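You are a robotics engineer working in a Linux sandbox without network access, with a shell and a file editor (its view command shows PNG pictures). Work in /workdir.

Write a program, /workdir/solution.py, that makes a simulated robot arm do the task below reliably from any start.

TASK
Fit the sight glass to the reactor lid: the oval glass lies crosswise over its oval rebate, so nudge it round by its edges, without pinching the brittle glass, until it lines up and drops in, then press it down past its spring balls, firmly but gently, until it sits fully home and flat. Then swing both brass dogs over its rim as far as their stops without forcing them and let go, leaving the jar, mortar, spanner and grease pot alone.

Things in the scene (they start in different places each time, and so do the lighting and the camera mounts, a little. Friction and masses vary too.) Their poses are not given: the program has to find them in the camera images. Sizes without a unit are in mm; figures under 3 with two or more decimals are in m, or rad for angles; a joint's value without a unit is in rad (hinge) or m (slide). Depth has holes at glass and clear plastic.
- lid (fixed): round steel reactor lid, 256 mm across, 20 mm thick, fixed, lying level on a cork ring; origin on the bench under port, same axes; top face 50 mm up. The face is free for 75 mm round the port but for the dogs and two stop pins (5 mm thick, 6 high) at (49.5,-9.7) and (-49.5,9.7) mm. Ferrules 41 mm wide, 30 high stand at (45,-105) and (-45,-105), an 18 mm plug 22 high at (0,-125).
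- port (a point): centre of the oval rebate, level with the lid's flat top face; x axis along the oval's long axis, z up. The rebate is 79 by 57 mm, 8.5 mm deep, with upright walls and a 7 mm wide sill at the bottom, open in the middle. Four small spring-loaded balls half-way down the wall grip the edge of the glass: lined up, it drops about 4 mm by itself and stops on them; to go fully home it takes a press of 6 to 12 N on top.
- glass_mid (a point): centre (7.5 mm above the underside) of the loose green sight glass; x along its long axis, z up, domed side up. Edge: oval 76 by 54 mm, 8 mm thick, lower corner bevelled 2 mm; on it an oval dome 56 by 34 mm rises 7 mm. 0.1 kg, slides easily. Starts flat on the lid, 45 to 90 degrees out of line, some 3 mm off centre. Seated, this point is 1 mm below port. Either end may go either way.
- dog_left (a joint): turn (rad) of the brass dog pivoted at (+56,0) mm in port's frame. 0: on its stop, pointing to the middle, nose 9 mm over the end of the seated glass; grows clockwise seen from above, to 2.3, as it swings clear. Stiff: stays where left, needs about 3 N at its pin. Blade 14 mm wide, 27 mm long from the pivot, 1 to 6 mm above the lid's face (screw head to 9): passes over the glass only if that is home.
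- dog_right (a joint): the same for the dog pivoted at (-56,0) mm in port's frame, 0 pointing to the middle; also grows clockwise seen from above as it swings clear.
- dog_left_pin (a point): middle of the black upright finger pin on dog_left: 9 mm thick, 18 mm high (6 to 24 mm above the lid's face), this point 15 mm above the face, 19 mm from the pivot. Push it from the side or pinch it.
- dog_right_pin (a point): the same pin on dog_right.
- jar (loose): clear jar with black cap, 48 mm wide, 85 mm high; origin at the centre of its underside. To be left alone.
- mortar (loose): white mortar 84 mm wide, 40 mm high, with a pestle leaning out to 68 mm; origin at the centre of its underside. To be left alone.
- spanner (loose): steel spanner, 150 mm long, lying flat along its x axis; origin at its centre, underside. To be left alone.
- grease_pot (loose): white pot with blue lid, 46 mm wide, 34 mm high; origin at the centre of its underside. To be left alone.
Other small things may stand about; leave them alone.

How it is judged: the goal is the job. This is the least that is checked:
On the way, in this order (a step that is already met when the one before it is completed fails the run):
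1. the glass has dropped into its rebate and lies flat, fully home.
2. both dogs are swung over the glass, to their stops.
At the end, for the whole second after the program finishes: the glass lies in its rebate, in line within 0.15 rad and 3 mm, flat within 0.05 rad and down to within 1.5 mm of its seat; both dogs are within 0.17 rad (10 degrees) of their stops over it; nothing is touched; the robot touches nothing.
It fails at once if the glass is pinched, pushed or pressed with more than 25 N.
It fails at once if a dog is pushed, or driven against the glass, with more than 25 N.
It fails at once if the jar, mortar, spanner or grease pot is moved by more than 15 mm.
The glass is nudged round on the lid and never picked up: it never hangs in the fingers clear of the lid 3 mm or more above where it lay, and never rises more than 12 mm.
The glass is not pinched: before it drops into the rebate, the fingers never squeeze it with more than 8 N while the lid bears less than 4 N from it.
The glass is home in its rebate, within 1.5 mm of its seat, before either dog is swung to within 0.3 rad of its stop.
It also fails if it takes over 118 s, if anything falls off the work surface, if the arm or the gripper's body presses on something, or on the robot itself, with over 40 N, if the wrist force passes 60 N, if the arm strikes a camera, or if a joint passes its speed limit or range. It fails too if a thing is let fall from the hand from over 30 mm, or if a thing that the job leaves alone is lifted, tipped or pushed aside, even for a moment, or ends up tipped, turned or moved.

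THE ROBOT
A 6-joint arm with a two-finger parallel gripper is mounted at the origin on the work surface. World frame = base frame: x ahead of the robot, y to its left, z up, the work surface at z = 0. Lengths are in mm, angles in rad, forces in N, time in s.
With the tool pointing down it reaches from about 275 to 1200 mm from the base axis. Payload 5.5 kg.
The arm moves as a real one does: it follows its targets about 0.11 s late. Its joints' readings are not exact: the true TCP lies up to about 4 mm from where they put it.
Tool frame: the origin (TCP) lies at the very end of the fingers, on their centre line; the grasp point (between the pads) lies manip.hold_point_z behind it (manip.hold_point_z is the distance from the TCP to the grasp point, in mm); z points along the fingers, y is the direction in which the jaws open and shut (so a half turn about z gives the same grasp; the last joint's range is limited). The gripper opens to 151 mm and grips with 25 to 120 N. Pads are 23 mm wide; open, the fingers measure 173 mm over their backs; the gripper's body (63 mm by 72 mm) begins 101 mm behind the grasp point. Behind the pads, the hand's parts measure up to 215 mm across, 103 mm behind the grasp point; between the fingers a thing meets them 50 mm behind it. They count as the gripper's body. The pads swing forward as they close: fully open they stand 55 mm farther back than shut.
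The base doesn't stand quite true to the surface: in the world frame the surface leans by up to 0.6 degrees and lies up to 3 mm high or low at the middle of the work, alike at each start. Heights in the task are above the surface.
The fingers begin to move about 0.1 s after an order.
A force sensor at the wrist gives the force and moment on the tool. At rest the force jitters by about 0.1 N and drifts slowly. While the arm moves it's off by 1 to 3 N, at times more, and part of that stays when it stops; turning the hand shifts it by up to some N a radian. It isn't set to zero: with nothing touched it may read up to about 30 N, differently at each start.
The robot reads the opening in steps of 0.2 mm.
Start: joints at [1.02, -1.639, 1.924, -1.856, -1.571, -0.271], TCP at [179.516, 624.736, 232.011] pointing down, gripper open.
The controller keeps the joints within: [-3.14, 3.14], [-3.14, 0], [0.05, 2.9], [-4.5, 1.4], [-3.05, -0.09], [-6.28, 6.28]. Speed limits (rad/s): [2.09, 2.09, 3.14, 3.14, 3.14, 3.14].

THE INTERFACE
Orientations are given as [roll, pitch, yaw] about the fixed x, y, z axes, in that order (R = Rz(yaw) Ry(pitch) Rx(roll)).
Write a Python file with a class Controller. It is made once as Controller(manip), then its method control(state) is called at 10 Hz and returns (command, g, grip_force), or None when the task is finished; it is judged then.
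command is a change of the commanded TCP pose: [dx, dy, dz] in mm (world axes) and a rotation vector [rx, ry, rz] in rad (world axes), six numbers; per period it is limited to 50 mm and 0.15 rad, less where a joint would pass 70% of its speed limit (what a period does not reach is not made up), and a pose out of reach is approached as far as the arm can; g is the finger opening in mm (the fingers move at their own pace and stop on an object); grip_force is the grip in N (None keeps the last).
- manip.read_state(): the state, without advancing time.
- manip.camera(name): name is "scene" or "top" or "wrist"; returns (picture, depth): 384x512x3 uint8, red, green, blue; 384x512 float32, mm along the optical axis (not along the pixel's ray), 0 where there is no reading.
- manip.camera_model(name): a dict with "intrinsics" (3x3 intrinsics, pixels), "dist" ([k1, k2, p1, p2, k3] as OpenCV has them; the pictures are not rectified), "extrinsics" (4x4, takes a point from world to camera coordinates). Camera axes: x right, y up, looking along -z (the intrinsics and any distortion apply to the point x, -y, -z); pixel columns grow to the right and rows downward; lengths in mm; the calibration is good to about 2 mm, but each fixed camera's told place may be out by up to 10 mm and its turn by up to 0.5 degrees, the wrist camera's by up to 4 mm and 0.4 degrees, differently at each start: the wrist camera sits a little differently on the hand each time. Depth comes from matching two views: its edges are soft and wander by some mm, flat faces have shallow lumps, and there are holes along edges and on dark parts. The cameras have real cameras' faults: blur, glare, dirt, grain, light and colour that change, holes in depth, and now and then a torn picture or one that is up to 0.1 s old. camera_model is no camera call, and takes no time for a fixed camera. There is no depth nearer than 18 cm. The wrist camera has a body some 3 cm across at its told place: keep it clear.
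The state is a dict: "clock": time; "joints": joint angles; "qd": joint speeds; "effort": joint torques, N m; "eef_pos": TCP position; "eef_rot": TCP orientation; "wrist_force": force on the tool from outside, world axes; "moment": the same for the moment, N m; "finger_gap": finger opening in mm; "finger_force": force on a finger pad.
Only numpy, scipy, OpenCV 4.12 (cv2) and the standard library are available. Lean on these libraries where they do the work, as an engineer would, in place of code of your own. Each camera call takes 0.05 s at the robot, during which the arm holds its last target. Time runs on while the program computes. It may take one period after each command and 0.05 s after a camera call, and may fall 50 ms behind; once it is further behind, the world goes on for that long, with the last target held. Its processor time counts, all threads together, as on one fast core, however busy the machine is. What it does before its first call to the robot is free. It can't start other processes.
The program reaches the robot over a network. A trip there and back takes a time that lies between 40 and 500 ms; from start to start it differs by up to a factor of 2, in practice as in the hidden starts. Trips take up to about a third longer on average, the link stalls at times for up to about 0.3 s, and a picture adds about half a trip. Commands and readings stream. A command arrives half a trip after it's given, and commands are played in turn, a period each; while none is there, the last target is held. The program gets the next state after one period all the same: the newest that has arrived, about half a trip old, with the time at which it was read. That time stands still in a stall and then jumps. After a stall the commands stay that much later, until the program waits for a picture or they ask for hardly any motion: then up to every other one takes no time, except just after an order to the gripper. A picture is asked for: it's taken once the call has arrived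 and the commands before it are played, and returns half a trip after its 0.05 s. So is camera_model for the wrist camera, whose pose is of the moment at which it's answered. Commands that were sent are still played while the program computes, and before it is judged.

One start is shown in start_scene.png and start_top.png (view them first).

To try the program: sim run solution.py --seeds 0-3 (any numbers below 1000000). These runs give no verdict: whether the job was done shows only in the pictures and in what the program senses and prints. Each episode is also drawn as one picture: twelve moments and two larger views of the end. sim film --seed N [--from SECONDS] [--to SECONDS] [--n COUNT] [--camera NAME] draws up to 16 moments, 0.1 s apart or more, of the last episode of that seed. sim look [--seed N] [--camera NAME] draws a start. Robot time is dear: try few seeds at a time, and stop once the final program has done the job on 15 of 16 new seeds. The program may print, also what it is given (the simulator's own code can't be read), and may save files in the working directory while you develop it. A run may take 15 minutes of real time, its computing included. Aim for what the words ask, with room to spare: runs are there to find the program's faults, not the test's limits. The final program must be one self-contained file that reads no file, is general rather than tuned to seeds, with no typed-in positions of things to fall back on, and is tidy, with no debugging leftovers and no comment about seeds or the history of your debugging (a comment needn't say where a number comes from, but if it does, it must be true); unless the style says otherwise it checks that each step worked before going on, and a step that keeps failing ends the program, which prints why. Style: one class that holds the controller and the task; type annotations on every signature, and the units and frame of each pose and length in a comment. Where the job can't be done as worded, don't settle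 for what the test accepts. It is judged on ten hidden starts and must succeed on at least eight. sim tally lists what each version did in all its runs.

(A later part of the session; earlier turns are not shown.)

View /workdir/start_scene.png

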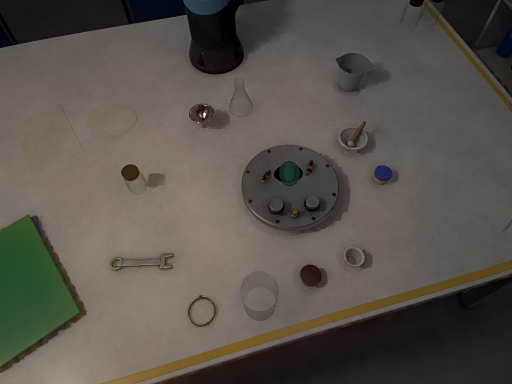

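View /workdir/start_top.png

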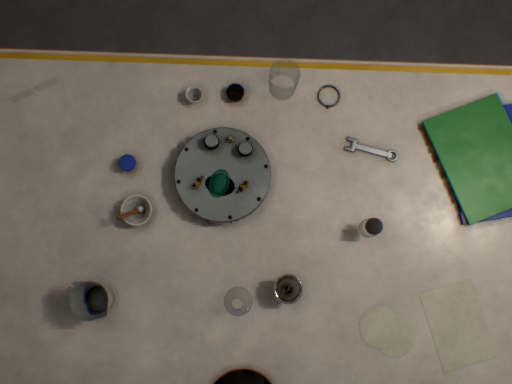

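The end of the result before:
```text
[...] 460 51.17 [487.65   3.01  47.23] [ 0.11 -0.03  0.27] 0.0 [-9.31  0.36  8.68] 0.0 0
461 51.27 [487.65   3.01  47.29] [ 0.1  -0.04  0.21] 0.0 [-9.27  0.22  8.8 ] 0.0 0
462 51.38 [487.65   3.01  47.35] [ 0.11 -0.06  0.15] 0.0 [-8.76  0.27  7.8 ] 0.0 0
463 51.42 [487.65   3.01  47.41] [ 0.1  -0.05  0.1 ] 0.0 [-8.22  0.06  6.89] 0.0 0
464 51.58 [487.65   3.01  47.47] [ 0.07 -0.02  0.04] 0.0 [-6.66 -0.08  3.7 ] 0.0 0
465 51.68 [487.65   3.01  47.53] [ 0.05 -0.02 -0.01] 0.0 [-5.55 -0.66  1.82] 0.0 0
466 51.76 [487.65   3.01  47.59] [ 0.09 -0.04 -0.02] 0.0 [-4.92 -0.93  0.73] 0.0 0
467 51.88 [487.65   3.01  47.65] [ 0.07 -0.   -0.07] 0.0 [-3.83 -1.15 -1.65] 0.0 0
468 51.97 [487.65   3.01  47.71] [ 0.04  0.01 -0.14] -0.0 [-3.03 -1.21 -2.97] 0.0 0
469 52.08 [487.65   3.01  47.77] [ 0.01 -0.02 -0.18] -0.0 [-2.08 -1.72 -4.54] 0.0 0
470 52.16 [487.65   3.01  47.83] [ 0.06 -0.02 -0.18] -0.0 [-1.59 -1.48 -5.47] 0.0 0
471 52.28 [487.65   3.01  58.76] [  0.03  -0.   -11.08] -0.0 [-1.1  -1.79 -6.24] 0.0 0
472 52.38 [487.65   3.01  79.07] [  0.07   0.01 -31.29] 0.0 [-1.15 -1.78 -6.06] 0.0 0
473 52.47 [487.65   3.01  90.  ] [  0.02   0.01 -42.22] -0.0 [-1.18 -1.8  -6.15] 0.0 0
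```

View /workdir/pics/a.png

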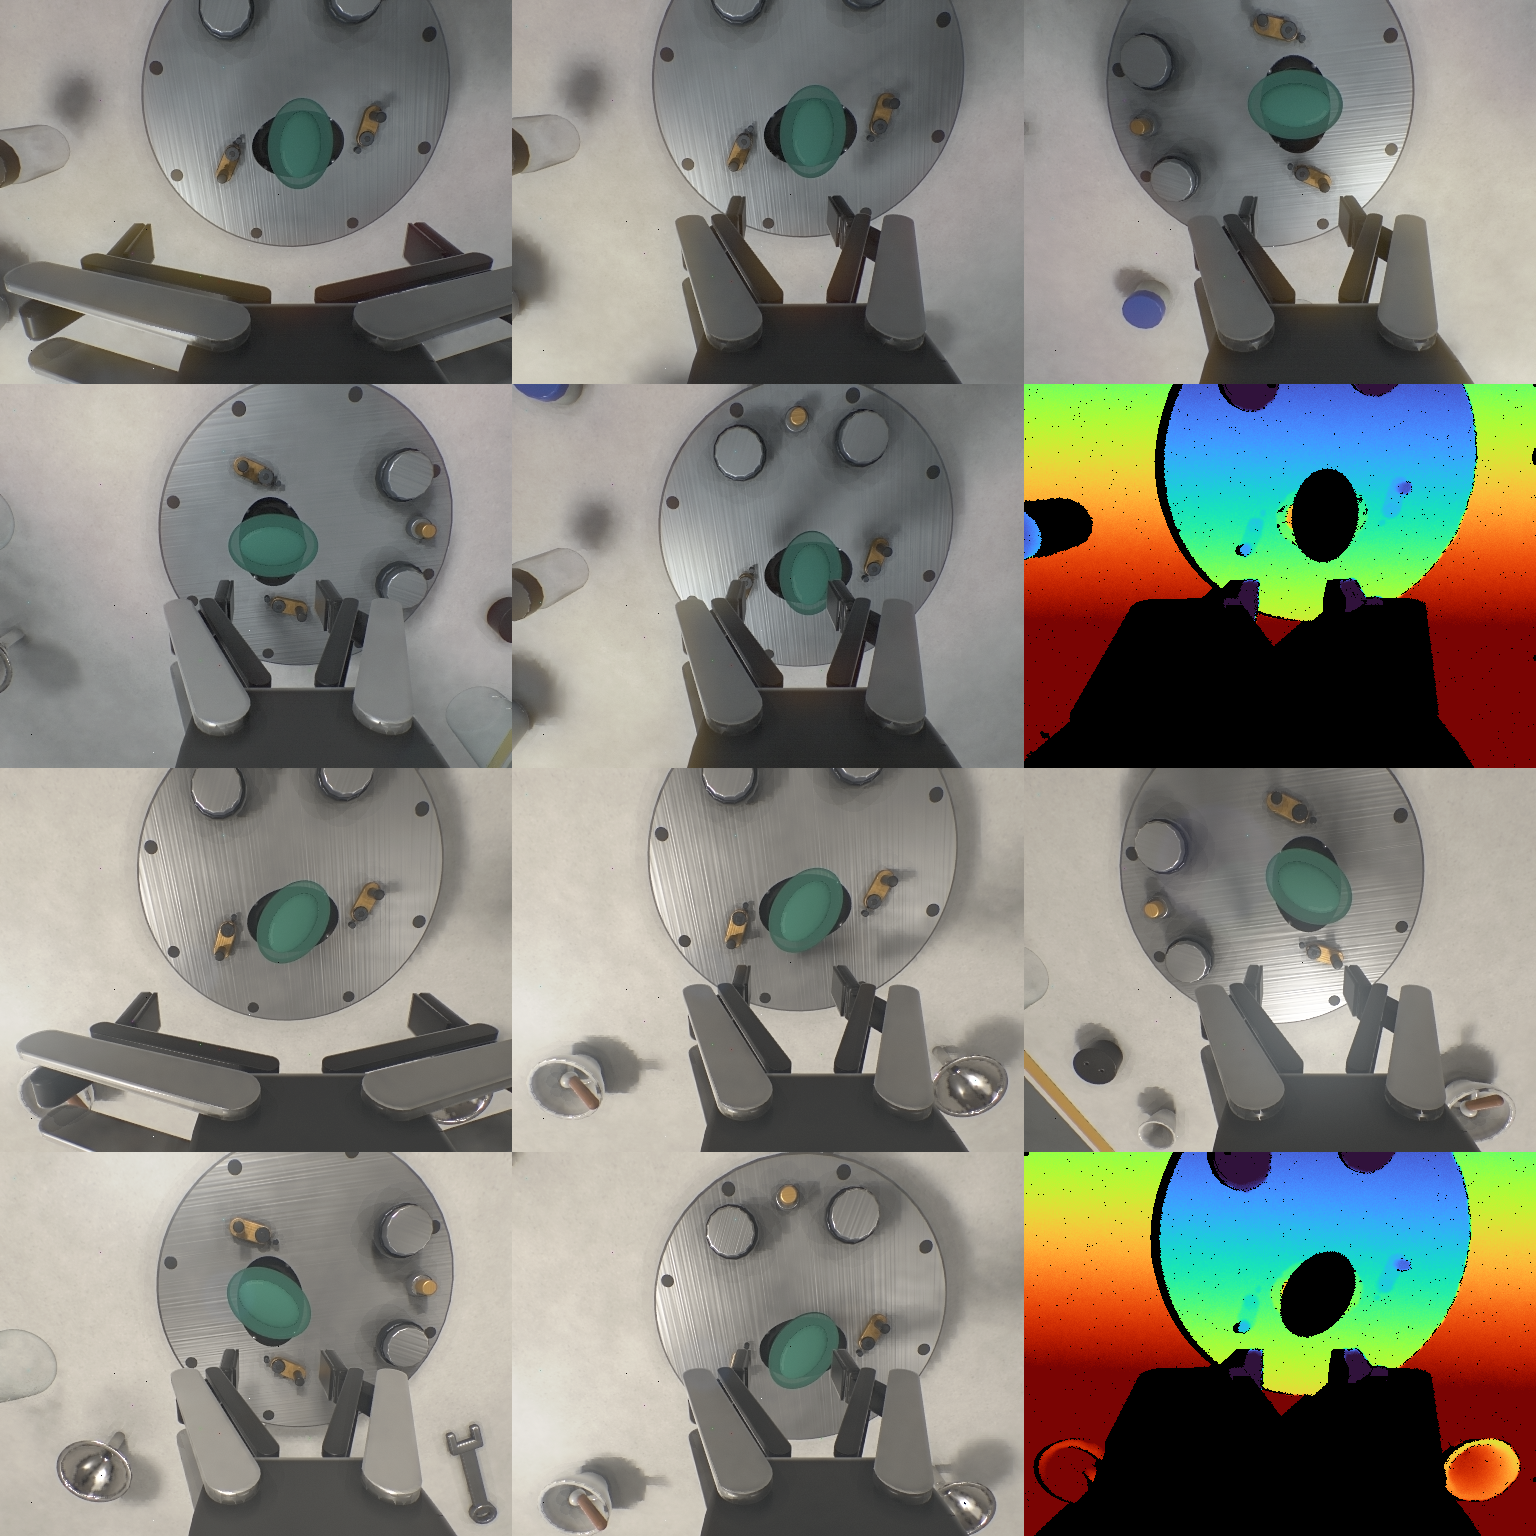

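```bash
cd /workdir; cat > dev/v3.py <<'E'
import pickle,glob,cv2,numpy as np,sys
from scipy.spatial.transform import Rotation as Rot
from scipy.optimize import least_squares
np.set_printoptions(precision=2,suppress=True,linewidth=160)
def pose(p,r): T=np.eye(4);T[:3,:3]=Rot.from_rotvec(r).as_matrix();T[:3,3]=p;return T
FL=np.diag([1,-1,-1,1.])
def rect(im,mo,C,half,res,z=0,c=(0,0)):
    n=int(2*half/res)+1
    H=C[:3]@np.array([[res,0,c[0]-half],[0,res,c[1]-half],[0,0,z],[0,0,1]])
    mx,my=cv2.initUndistortRectifyMap(mo['intrinsics'],mo['dist'],np.linalg.inv(H),np.eye(3),(n,n),cv2.CV_32FC1)
    return cv2.remap(im,mx,my,cv2.INTER_CUBIC)
init=[([544.9,90.75,48],1.815),([543.1,-24.6,48],1.109)]
rows=[]
for f,(p,y) in zip(sorted(glob.glob('data/p1*')),init):
    d=pickle.load(open(f,'rb')); row=[]
    for v in [d['views'][i] for i in (0,2,3)]:
        C=FL@v[2]['extrinsics']@pose(p,[0,0,y])
        row.append(rect(v[0],v[2],C,150,.5,c=(0,-30))[::-1,:,::-1])
    rows.append(np.hstack(row))
cv2.imwrite('pics/a.png',np.vstack(rows))
V=d['views']
cv2.imwrite('pics/b.png',np.vstack([cv2.resize(np.clip(V[i][0][90:270,170:400,::-1]*1.4,0,255).astype(np.uint8),None,fx=4,fy=4,interpolation=cv2.INTER_CUBIC) for i in (5,6)]))
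E
python3 dev/v3.py
```

View /workdir/pics/a.png

View /workdir/pics/b.png

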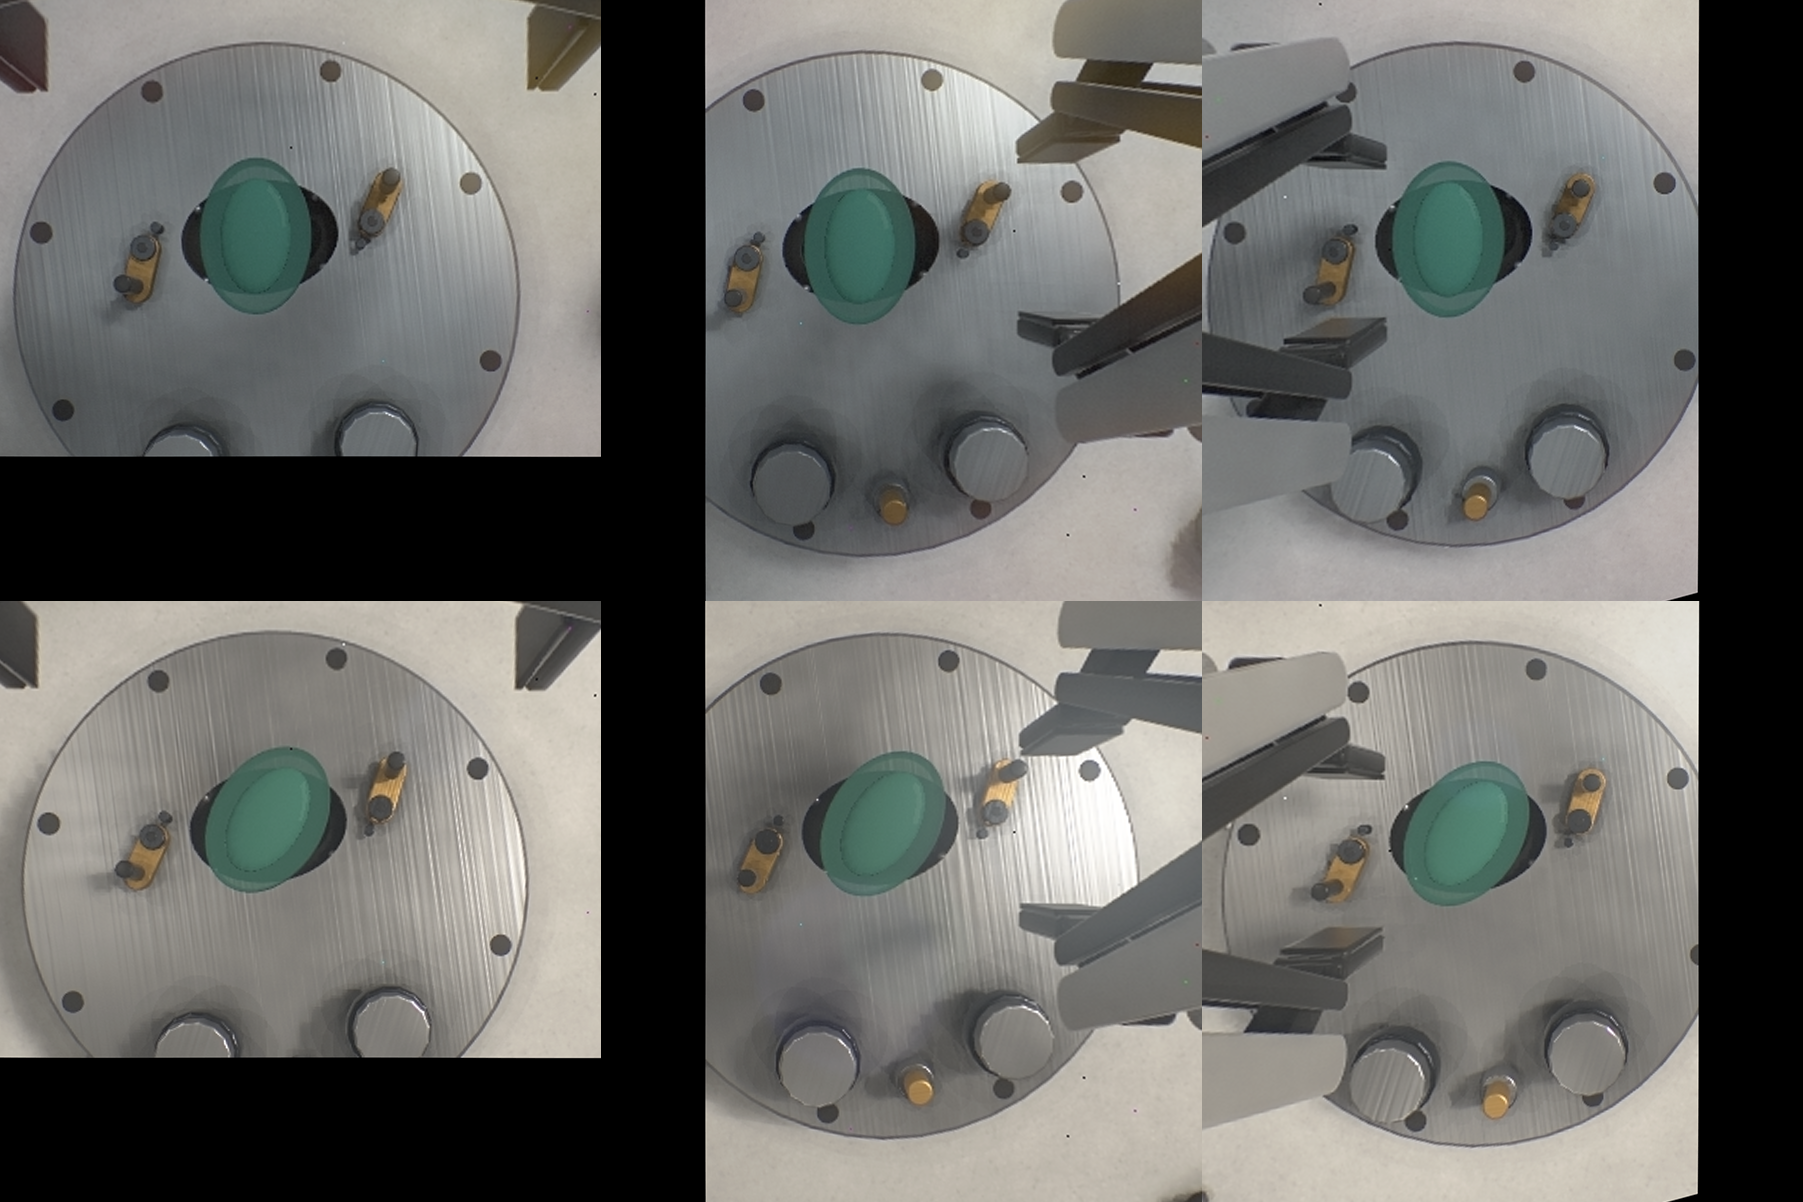

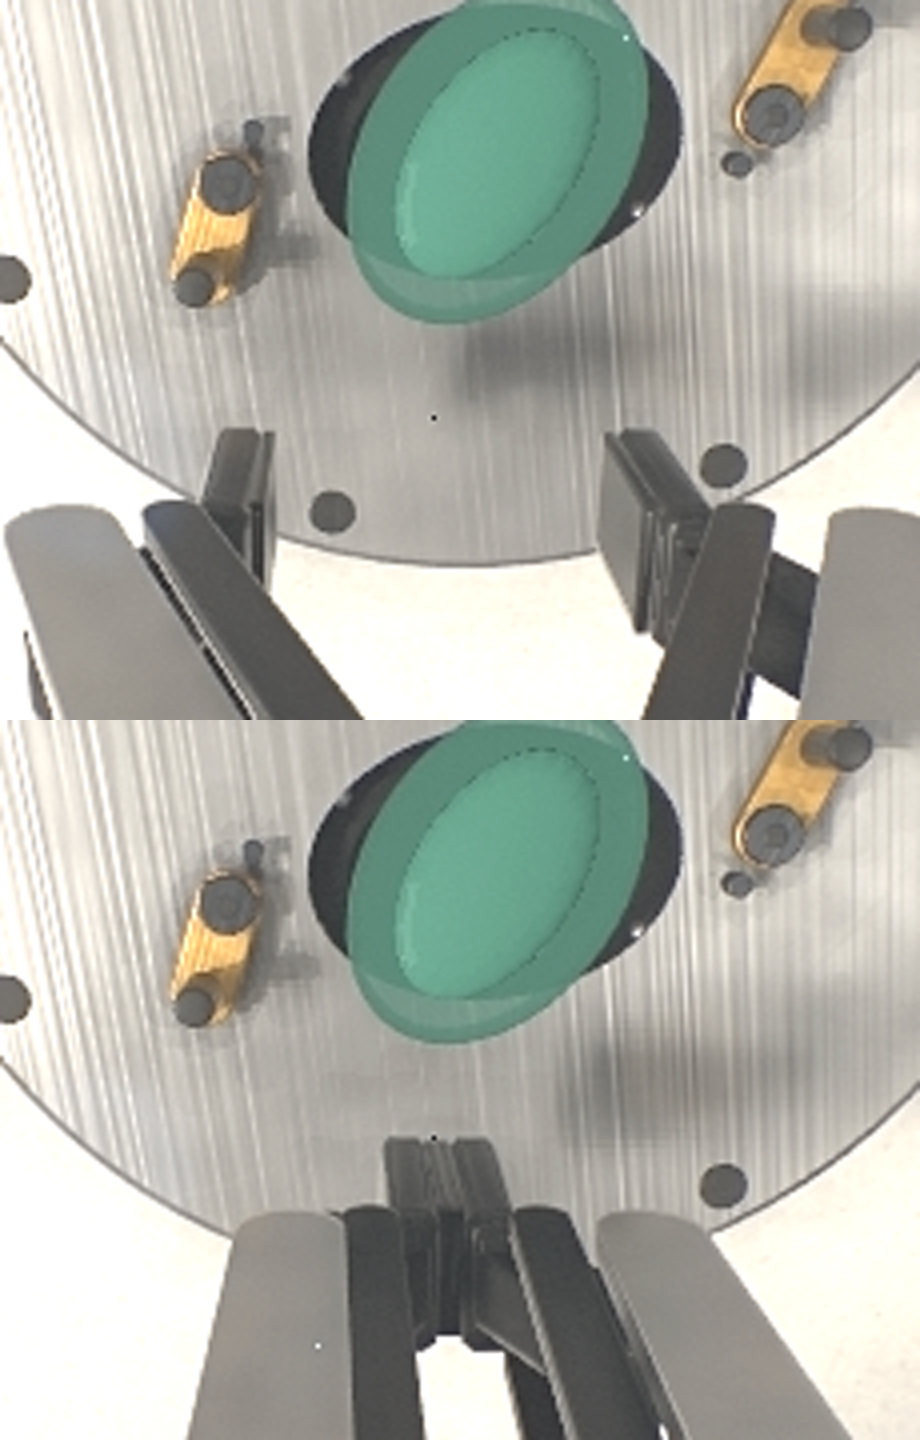

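```bash
cd /workdir; cat > solution.py <<'E'
"""Fit the sight glass to the reactor lid and swing both dogs over it.

Lengths are in mm, angles in rad and forces in N. Poses are 4x4 matrices. Frames:
  world   the robot's base frame, as the joint readings give it
  port    origin in the middle of the rebate on the lid's face, x along the rebate, z up
  tool    origin at the ends of the shut fingers, z along them, y the way the jaws open
  camera  as OpenCV has it: x right, y down, z ahead
The hand always points down; its heading is the angle of the tool's x axis about the vertical.
"""
from typing import Any, Generator, Optional

import cv2
import numpy as np
from scipy import ndimage
from scipy.optimize import least_squares
from scipy.spatial.transform import Rotation

Array = np.ndarray
View = dict[str, Any]  # "picture", "depth" (mm) and "tool" (tool pose, world) of a wrist picture
Steps = Generator[Array, None, Any]  # yields one command per control period

# The lid: mm, port frame.
LID_HEIGHT = 50.0  # face above the bench
LID_RADIUS = 128.0
LID_CENTRE = np.array([0.0, -30.0])
BOLT_RADIUS = 5.3
BOLT_BEARINGS = np.radians(np.arange(-22.5, 203.0, 45.0))  # the six holes that no ferrule hides
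BOLTS = LID_CENTRE + 118.0 * np.c_[np.cos(BOLT_BEARINGS), np.sin(BOLT_BEARINGS)]

# The glass: mm, heights above its underside.
GLASS_AXES = np.array([38.0, 27.0])  # half length, half width
GLASS_BEVEL, GLASS_EDGE, GLASS_TOP = 2.0, 8.0, 15.0
SEAT = -8.5  # underside when home, port frame
ON_BALLS = -4.0  # underside when it has dropped on to the balls, port frame

# The dogs: mm, port frame. The sign is the side of the port on which the pivot stands.
DOGS = {"left": 1.0, "right": -1.0}
PIVOT_X, PIN_ARM, PIN_RADIUS, PIN_TOP, BLADE_TOP = 56.0, 19.0, 4.5, 24.0, 6.0

# The hand.
PERIOD = 0.1  # s
GRIP_FORCE = 25.0  # N, the least there is; the jaws are never shut on anything
OPEN_GAP = 151.0  # mm
FORK_GAP = 60.0  # mm, 6 more than the glass is wide
FORK_RISE = 5.8  # mm that the finger ends stand behind the TCP at FORK_GAP
PIN_GAP = 19.0  # mm, 10 more than a dog's pin is thick
PIN_RISE = 1.0  # mm that the finger ends stand behind the TCP at PIN_GAP
STIFFNESS = 40.0  # N per mm that the commanded TCP leads the measured one
TRAVEL_HEIGHT = 40.0  # mm, TCP above the lid's face, clear of the dogs and ferrules

GRID = 0.5  # mm per pixel of a picture laid on to the lid
FLIP = np.diag([1.0, -1.0, -1.0, 1.0])  # the robot's camera axes to OpenCV's


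class Controller:
    """Runs the task as one generator that yields a command for each control period."""

    def __init__(self, manip: Any) -> None:
        self.manip = manip
        self.state: dict[str, Any] = {}
        self.target = np.zeros(3)  # commanded TCP, mm, world
        self.heading = 0.0  # commanded heading, rad, world
        self.gap = OPEN_GAP  # commanded finger opening, mm
        self.port = np.eye(4)  # port pose, mm, world
        self.mount = np.eye(4)  # wrist camera pose, mm, tool frame
        self.lens: dict[str, Array] = {}  # wrist camera model
        self.steps = self.task()

    def control(self, state: dict[str, Any]) -> Optional[tuple[Array, float, float]]:
        self.state = state
        try:
            return next(self.steps), self.gap, GRIP_FORCE
        except StopIteration:
            return None

    #TASK#

    # ---------------------------------------------------------------- seeing

    def find_lid(self, camera: str) -> Optional[Array]:
        """Rough port pose (mm, world) from a fixed camera's depth, or None if no lid shows."""
        model = self.manip.camera_model(camera)
        points = self.cloud(self.manip.camera(camera)[1], model, np.linalg.inv(FLIP @ model["extrinsics"]))
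        reach = np.linalg.norm(points[:, :2], axis=1)
        points = points[(reach > 200) & (reach < 1000) & (np.abs(points[:, 2]) < 120)]
        if len(points) < 2000:
            return None
        basis = np.c_[points[:, :2], np.ones(len(points))]
        bench = np.array([0.0, 0.0, np.median(points[:, 2])])
        for band in (15.0, 10.0, 6.0):
            near = np.abs(points[:, 2] - basis @ bench) < band
            bench = np.linalg.lstsq(basis[near], points[near, 2], rcond=None)[0]
        height = points[:, 2] - basis @ bench

        # The lid is the disc of its size and height that has nothing as high round it.
        cell = 8.0  # mm
        edges = np.arange(-1000.0, 1001.0, cell)
        level = points[np.abs(height - LID_HEIGHT) < 10]
        filled = np.histogram2d(level[:, 0], level[:, 1], [edges, edges])[0] > 0
        radius = cell * np.hypot(*np.mgrid[-20:21, -20:21])
        disc = radius < LID_RADIUS
        score = cv2.filter2D(filled.astype(float), -1, 2.0 * disc - (radius < LID_RADIUS + 30))
        if score.max() < 0.5 * disc.sum():
            return None
        centre = edges[np.array(np.unravel_index(score.argmax(), score.shape))] + cell / 2

        # The ferrules stand towards the port frame's -y.
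        offsets = points[(height > LID_HEIGHT + 20) & (height < LID_HEIGHT + 40), :2] - centre
        spread = np.linalg.norm(offsets, axis=1)
        offsets = offsets[(spread > 65) & (spread < 118)]
        if len(offsets) < 20:
            return None
        bearing = np.arctan2(offsets[:, 1].mean(), offsets[:, 0].mean())
        lid = self.pose(np.r_[centre, np.r_[centre, 1.0] @ bench + LID_HEIGHT], [0, 0, bearing + np.pi / 2])
        return lid @ self.pose(np.r_[-LID_CENTRE, 0.0], [0, 0, 0])

    def face_height(self, view: View) -> float:
        """Height of the lid's face (mm, world) in a wrist view's depth."""
        points = self.cloud(view["depth"], self.lens, np.linalg.inv(self.port) @ view["tool"] @ self.mount)
        on_lid = (np.linalg.norm(points[:, :2] - LID_CENTRE, axis=1) < 105) & (np.abs(points[:, 2]) < 20)
        if on_lid.sum() < 500:
            return float(self.port[2, 3])
        return float(self.port[2, 3] + np.median(points[on_lid, 2]))

    def find_bolts(self, view: View) -> tuple[Array, Array]:
        """Which of BOLTS show in a view, and their pixels, given a rough port pose."""
        half, reach = 190.0, int(35 / GRID)  # mm half size of the map, pixels searched each way
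        grey = cv2.cvtColor(self.lay_flat(view, half, 0.0), cv2.COLOR_RGB2GRAY)
        radius = GRID * np.hypot(*np.mgrid[-15:16, -15:16])
        template = np.clip(radius - BOLT_RADIUS, -0.7, 0.7).astype(np.float32)
        match = np.pad(cv2.matchTemplate(grey, template, cv2.TM_CCOEFF_NORMED), 15)
        votes = cv2.dilate(np.clip(match, 0, 1) ** 4, np.ones((7, 7), np.uint8))

        best, expected = -1.0, np.zeros(BOLTS.shape, int)
        for turn in np.radians(np.arange(-20.0, 20.1, 1.0)):
            turned = LID_CENTRE + (BOLTS - LID_CENTRE) @ self.turn(turn).T
            cells = np.round((turned + half) / GRID).astype(int)
            total = sum(votes[v - reach:v + reach + 1, u - reach:u + reach + 1] for u, v in cells)
            _, score, _, shift = cv2.minMaxLoc(total)
            if score > best:
                best, expected = score, cells + shift - reach

        seen, places = [], []
        for index, (u, v) in enumerate(expected):
            patch = match[v - 8:v + 9, u - 8:u + 9]
            if patch.max() > 0.75:
                row, column = ndimage.center_of_mass(np.clip(patch - (patch.max() - 0.15), 0, None))
                seen.append(index)
                places.append([(u - 8 + column) * GRID - half, (v - 8 + row) * GRID - half, 0.0])
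        if not seen:
            return np.zeros(0, int), np.zeros((0, 2))
        return np.array(seen), self.project(np.array(places), self.port_in_camera(view))

    def calibrate(self, views: list[View]) -> bool:
        """Fit the port pose and the camera's mount together to bolt holes seen from several headings.

        Turning the hand shows where its axis lies in the pictures, so the errors of the mount and
        of the joint readings drop out of where the hand is sent.
        """
        sightings = [(view, *self.find_bolts(view)) for view in views]
        sightings = [sighting for sighting in sightings if len(sighting[1]) >= 3]
        if len(sightings) < 3:
            return False
        # Expected size of each correction: port shift (mm) and turn (rad), then the same for the mount.
        spread = np.array([30, 30, 10, 0.01, 0.01, 0.3, 3, 3, 3, 0.005, 0.005, 0.005])
        pixel_noise = 0.3

        def corrected(change: Array) -> tuple[Array, Array]:
            return self.port @ self.pose(change[:3], change[3:6]), self.mount @ self.pose(change[6:9], change[9:])

        def misfit(change: Array) -> Array:
            port, mount = corrected(change)
            errors = [self.project(np.c_[BOLTS[seen], np.zeros(len(seen))],
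                                   np.linalg.inv(view["tool"] @ mount) @ port) - pixels
                      for view, seen, pixels in sightings]
            return np.r_[np.concatenate(errors).ravel() / pixel_noise, change / spread]

        fit = least_squares(misfit, np.zeros(12), x_scale=spread, loss="soft_l1", f_scale=2.0)
        self.dbg = fit
        if np.percentile(np.abs(fit.fun[:-12]), 80) * pixel_noise > 1.0:
            return False
        self.port, self.mount = corrected(fit.x)
        return True

    def find_glass(self, view: View, underside: float) -> Optional[Array]:
        """Glass pose [x mm, y mm, angle rad] in the port frame, its underside being at that height (mm)."""
        half, top = 62.0, underside + GLASS_EDGE
        flat = self.white_balance(self.lay_flat(view, half, top))
        green = cv2.GaussianBlur(flat[..., 1] - flat[..., 0], (0, 0), 1.2)
        strength = np.percentile(green, 90)
        labels, count = ndimage.label(green > 0.5 * strength)
        if count == 0 or strength < 0.02:
            return None
        rows, columns = np.nonzero(labels == 1 + np.bincount(labels.ravel())[1:].argmax())
        blob = np.c_[columns, rows] * GRID - half
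        long_axis = np.linalg.eigh(np.cov(blob.T))[1][:, 1]
        glass = np.r_[blob.mean(axis=0), np.arctan2(long_axis[1], long_axis[0])]
        eye = np.linalg.inv(self.port_in_camera(view))[:3, 3]  # camera's place, mm, port frame
        around = np.linspace(0, 2 * np.pi, 120, endpoint=False)
        circle = np.c_[np.cos(around), np.sin(around)]

        def outline(guess: Array) -> tuple[Array, Array]:
            """Silhouette (mm, port frame, at the height of the edge's top) and its outward normals."""
            rim = guess[:2] + (circle * GLASS_AXES) @ self.turn(guess[2]).T
            normals = (circle / GLASS_AXES) @ self.turn(guess[2]).T
            normals /= np.linalg.norm(normals, axis=1, keepdims=True)
            wall = top - max(underside + GLASS_BEVEL, 0.0)
            foot = rim + (eye[:2] - rim) * wall / (eye[2] - top + wall)
            faces_camera = np.sum((foot - rim) * normals, axis=1, keepdims=True) > 0
            return np.where(faces_camera, foot, rim), normals

        def misfit(guess: Array, edge: Array) -> Array:
            """Distances (mm) of the edge points; the fourth unknown is how far blur swells the outline."""
            points, normals = outline(guess)
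            return np.sum((edge - points) * normals, axis=1) - guess[3]

        for span in (5.0, 2.5):  # mm searched each side of the outline
            points, normals = outline(glass)
            along = np.arange(-span, span + 0.01, 0.1)
            cells = (points[:, None] + along[None, :, None] * normals[:, None] + half) / GRID
            profiles = ndimage.map_coordinates(green, [cells[..., 1], cells[..., 0]], order=1)
            fall = -ndimage.gaussian_filter1d(profiles, 4, axis=1, order=1, mode="nearest")
            edge = points + along[fall.argmax(axis=1), None] * normals
            fit = least_squares(misfit, np.r_[glass, 0.0], args=(edge,), loss="cauchy", f_scale=0.4)
            glass = fit.x[:3]
        self.dbg = fit
        if np.mean(np.abs(fit.fun) < 1.0) < 0.6 or abs(fit.x[3]) > 1.5:
            return None
        return np.r_[glass[:2], self.wrap(glass[2], np.pi)]

    def find_dog(self, view: View, side: float) -> Optional[float]:
        """A dog's turn from its stop (rad), by its brass blade and the black top of its pin."""
        half = 95.0
        blade_map = self.white_balance(self.lay_flat(view, half, BLADE_TOP))
        brass = blade_map[..., 0] - blade_map[..., 2]
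        grey = self.white_balance(self.lay_flat(view, half, PIN_TOP)).mean(axis=2)
        # Sample points: mm along and across the blade, from the pivot.
        lattice = np.mgrid[7:27:1.0, -6:6.1:1.0].reshape(2, -1).T
        from_pin = np.linalg.norm(lattice - [PIN_ARM, 0.0], axis=1)
        blade = lattice[(from_pin > PIN_RADIUS) & ((lattice[:, 0] < PIN_ARM) | (from_pin < 6.5))]
        pin = lattice[from_pin < PIN_RADIUS - 0.4]
        turns = np.arange(-0.3, 2.6, 0.01)

        def sweep(image: Array, samples: Array) -> Array:
            places = np.array([[side * PIVOT_X, 0.0] - side * samples @ self.turn(-turn).T for turn in turns])
            cells = (places + half) / GRID
            return ndimage.map_coordinates(image, [cells[..., 1], cells[..., 0]], order=1).mean(axis=1)

        brassiness, darkness = sweep(brass, blade), -sweep(grey, pin)
        self.dbg = (turns, brassiness, darkness)
        if brassiness.max() - np.median(brassiness) < 0.03:
            return None
        on_blade = np.abs(turns - turns[brassiness.argmax()]) < 0.3
        return float(turns[on_blade][darkness[on_blade].argmax()])

    def port_in_camera(self, view: View) -> Array:
        """Port pose (mm) in the wrist camera's frame."""
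        return np.linalg.inv(view["tool"] @ self.mount) @ self.port

    def project(self, points: Array, frame: Array) -> Array:
        """Wrist pixels of points (mm) given in a frame whose pose in the camera's frame is `frame`."""
        in_camera = points @ frame[:3, :3].T + frame[:3, 3]
        pixels = cv2.projectPoints(in_camera, np.zeros(3), np.zeros(3), self.lens["intrinsics"], self.lens["dist"])
        return pixels[0].reshape(-1, 2)

    def lay_flat(self, view: View, half: float, height: float) -> Array:
        """The picture laid on the port frame's plane z = height (mm); x and y run from -half to half (mm)."""
        size = int(2 * half / GRID) + 1
        cell_to_port = np.array([[GRID, 0, -half], [0, GRID, -half], [0, 0, height], [0, 0, 1]])
        ray_to_cell = np.linalg.inv(self.port_in_camera(view)[:3] @ cell_to_port)
        maps = cv2.initUndistortRectifyMap(self.lens["intrinsics"], self.lens["dist"], ray_to_cell,
                                           np.eye(3), (size, size), cv2.CV_32FC1)
        return cv2.remap(view["picture"].astype(np.float32), *maps, cv2.INTER_LINEAR)

    @staticmethod
    def white_balance(flat: Array) -> Array:
        """Scale the colours of a picture of the lid so that its steel is (1, 1, 1)."""
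        pixels = flat[::3, ::3].reshape(-1, 3)
        pixels = pixels[pixels.min(axis=1) > 0]
        level = pixels.mean(axis=1, keepdims=True)
        return flat / (np.median(pixels / level, axis=0) * np.median(level))

    @staticmethod
    def cloud(depth: Array, model: dict[str, Array], camera: Array) -> Array:
        """Points (mm) of a depth picture, in the frame in which the camera's pose is given."""
        rows, columns = np.nonzero(depth[::2, ::2] > 0)
        if len(rows) == 0:
            return np.zeros((0, 3))
        pixels = 2.0 * np.c_[columns, rows]
        rays = cv2.undistortPoints(pixels[:, None], model["intrinsics"], model["dist"])[:, 0]
        points = np.c_[rays, np.ones(len(rays))] * depth[2 * rows, 2 * columns, None]
        return points @ camera[:3, :3].T + camera[:3, 3]

    # -------------------------------------------------------------- geometry

    @staticmethod
    def pose(position: Any, rotation_vector: Any) -> Array:
        """Pose from a position (mm) and a rotation vector (rad), both in the parent frame."""
        matrix = np.eye(4)
        matrix[:3, :3] = Rotation.from_rotvec(rotation_vector).as_matrix()
        matrix[:3, 3] = position
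        return matrix

    @staticmethod
    def turn(angle: float) -> Array:
        """2x2 matrix of an anticlockwise turn (rad)."""
        return np.array([[np.cos(angle), -np.sin(angle)], [np.sin(angle), np.cos(angle)]])

    @staticmethod
    def wrap(angle: float, period: float) -> float:
        """The angle (rad) brought to within half a period of zero."""
        return float((angle + period / 2) % period - period / 2)
E
cp solution.py dev/vis_part.py
cat > dev/v4.py <<'E'
import pickle,glob,cv2,numpy as np,sys,time
sys.path.insert(0,'dev')
import vis_part as S
from scipy.spatial.transform import Rotation as Rot
np.set_printoptions(precision=3,suppress=True,linewidth=160)
S.Controller.task=lambda s:None
def tool(st): return S.Controller.pose(st['eef_pos'],Rot.from_euler('xyz',st['eef_rot']).as_rotvec())
rows=[]
for f in sorted(glob.glob('data/p0*')):
    d=pickle.load(open(f,'rb'))
    class M:
        def camera(s,n): return d[n][0]
        def camera_model(s,n): return d[n][1]
    c=S.Controller(M())
    for n in ('top','scene'):
        t=time.time();p=c.find_lid(n); print(n,p[:3,3],np.arctan2(p[1,0],p[0,0]),time.time()-t)
init=[([544.9,90.75,48],1.815),([543.1,-24.6,48],1.109)]
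for f,(p,y) in zip(sorted(glob.glob('data/p1*')),init):
    d=pickle.load(open(f,'rb')); c=S.Controller(None); c.port=c.pose(p,[0,0,y])
    V=[dict(picture=v[0],depth=v[1],tool=c.pose(v[4],Rot.from_euler('xyz',[np.pi,0,v[5]]).as_rotvec())) for v in d['views']]
    c.lens=d['views'][0][2]; c.mount=np.linalg.inv(S.FLIP@c.lens['extrinsics']@V[0]['tool'])
    print([c.face_height(v) for v in V]); c.port[2,3]=c.face_height(V[0])
    t=time.time();print(c.calibrate(V[:4]),time.time()-t); print(c.dbg.x,c.dbg.fun[:-12]*.3); print(c.port[:3,3],Rot.from_matrix(c.port[:3,:3]).as_euler('xyz'))
    for v in V:
        t=time.time();g=c.find_glass(v,0); print(g,c.dbg.x[3],np.std(c.dbg.fun),[c.find_dog(v,s) for s in (1,-1)],time.time()-t)
    row=[]
    for z,v in ((0,V[0]),(9,V[2])):
        im=cv2.resize(np.clip(c.lay_flat(v,160,z),0,255).astype(np.uint8)[:,:,::-1],None,fx=2,fy=2)
        def el(x,y,a,b): cv2.ellipse(im,(int(((x+160)*4+.5)*16),int(((y+160)*4+.5)*16)),(int(a*64),int(b*64)),0,0,360,(0,0,255),1,cv2.LINE_AA,4)
        el(0,0,39.5,28.5);el(0,-30,128,128);el(56,0,6,6);el(-56,0,6,6);el(49.5,-9.7,2.5,2.5);el(-49.5,9.7,2.5,2.5)
        row.append(im[250:1060,100:1180][::-1])
    rows.append(np.hstack(row))
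cv2.imwrite('pics/a.png',np.vstack(rows))
E
python3 dev/v4.py
```

View /workdir/pics/a.png

```text
top [542.59   94.079  44.414] 1.7694735030064268 0.019116640090942383
scene [559.779  73.824  42.325] 1.9168606262405028 0.018280029296875
top [569.36  -30.205  49.112] 1.0929942678336886 0.017769336700439453
scene [560.725 -31.506  59.332] 1.1412429538943463 0.01771259307861328
top [545.214 -22.491  56.616] 1.103707920577223 0.016468524932861328
scene [535.284 -27.317  45.935] 1.2771588582546518 0.017076969146728516
[47.84932008120643, 47.77189746604506, 48.34582312809667, 47.77944067520923, 47.80255512372088, 47.8082421778069, 47.80379310577712]
True 0.14533472061157227
[-22.776  -0.844  -2.357   0.012   0.004   0.114   1.329  -1.75   -0.787   0.002   0.002   0.002] [ 0.031 -0.103 -0.023  0.034 -0.123 -0.061 -0.041 -0.072 -0.077 -0.111 -0.079 -0.034  0.158 -0.067  0.074  0.081 -0.033 -0.011  0.079  0.13   0.007  0.058
  0.069 -0.1   -0.026  0.071  0.026  0.053  0.077 -0.785  0.023  0.383 -0.033  0.147 -0.144  0.157]
[551.226  68.854  45.493] [0.012 0.003 1.929]
[-1.002 -0.157  1.427] 0.16818567323752437 0.12305152961437082 [2.0800000000000023, 1.880000000000002] 0.044924259185791016
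[-0.938 -0.24   1.43 ] 0.1940987816023472 0.12232394165243504 [2.1000000000000023, 1.8900000000000021] 0.04863715171813965
[-0.941 -0.262  1.432] 0.2314934701324302 0.13538142515501242 [2.0800000000000023, 1.9100000000000017] 0.04687976837158203
[-0.892 -0.186  1.434] 0.1200058417206524 0.1529081330525016 [2.070000000000002, 1.900000000000002] 0.04499006271362305
[-1.111  0.257  1.422] 0.13223844844766713 0.5855659619066572 [2.0200000000000022, 1.880000000000002] 0.04940533638000488
[-0.867 -0.355  1.43 ] 0.16570425357926546 0.10788821856799839 [2.1000000000000023, 1.8900000000000021] 0.04795479774475098
[-0.885 -0.342  1.432] 0.1661874514780763 0.11440776419684584 [2.1000000000000023, 1.900000000000002] 0.045754194259643555
[45.23669219626689, 45.2178380458941, 45.69848618067542, 45.10758969160099, 45.14118203101219, 45.200814570931925, 45.190535052169935]
True 0.11523056030273438
[-14.174   4.641  -0.138   0.005   0.009   0.13   -1.11   -3.263  -0.979   0.001  -0.004  -0.   ] [-0.094 -0.039 -0.091  0.023 -0.06  -0.064  0.009 -0.114  0.032 -0.024 -0.058  0.082  0.004  0.002 -0.048  0.003  0.015 -0.054  0.06  -0.003  0.042  0.171
  0.11   0.009  0.    -0.018 -0.028 -0.092 -0.049  0.012  0.106 -0.061  0.019  0.057  0.039  0.066]
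[532.63  -35.221  45.098] [0.006 0.009 1.239]
[0.699 1.635 0.878] 0.025566179230165527 0.19187600219721032 [1.9900000000000018, 2.1000000000000023] 0.04475235939025879
[0.759 1.581 0.881] 0.06783575029346131 0.13065984427547156 [2.000000000000002, 2.1000000000000023] 0.0445408821105957
[0.784 1.469 0.89 ] 0.15974686165268304 0.11959304351781169 [1.9500000000000017, 2.1400000000000023] 0.044255733489990234
[0.807 1.682 0.888] 0.09608773214727247 0.10959959975516517 [1.9900000000000018, 2.1300000000000026] 0.04697585105895996
[0.857 2.24  0.869] -0.03165475162367772 0.4012909758552947 [None, 2.1200000000000023] 0.04823446273803711
[0.766 1.437 0.884] 0.09669108209549988 0.13019173525300154 [1.9900000000000018, 2.110000000000002] 0.044585466384887695
[0.765 1.421 0.883] 0.08262672925502407 0.12556561147278167 [1.9900000000000018, 2.110000000000002] 0.04373931884765625
```

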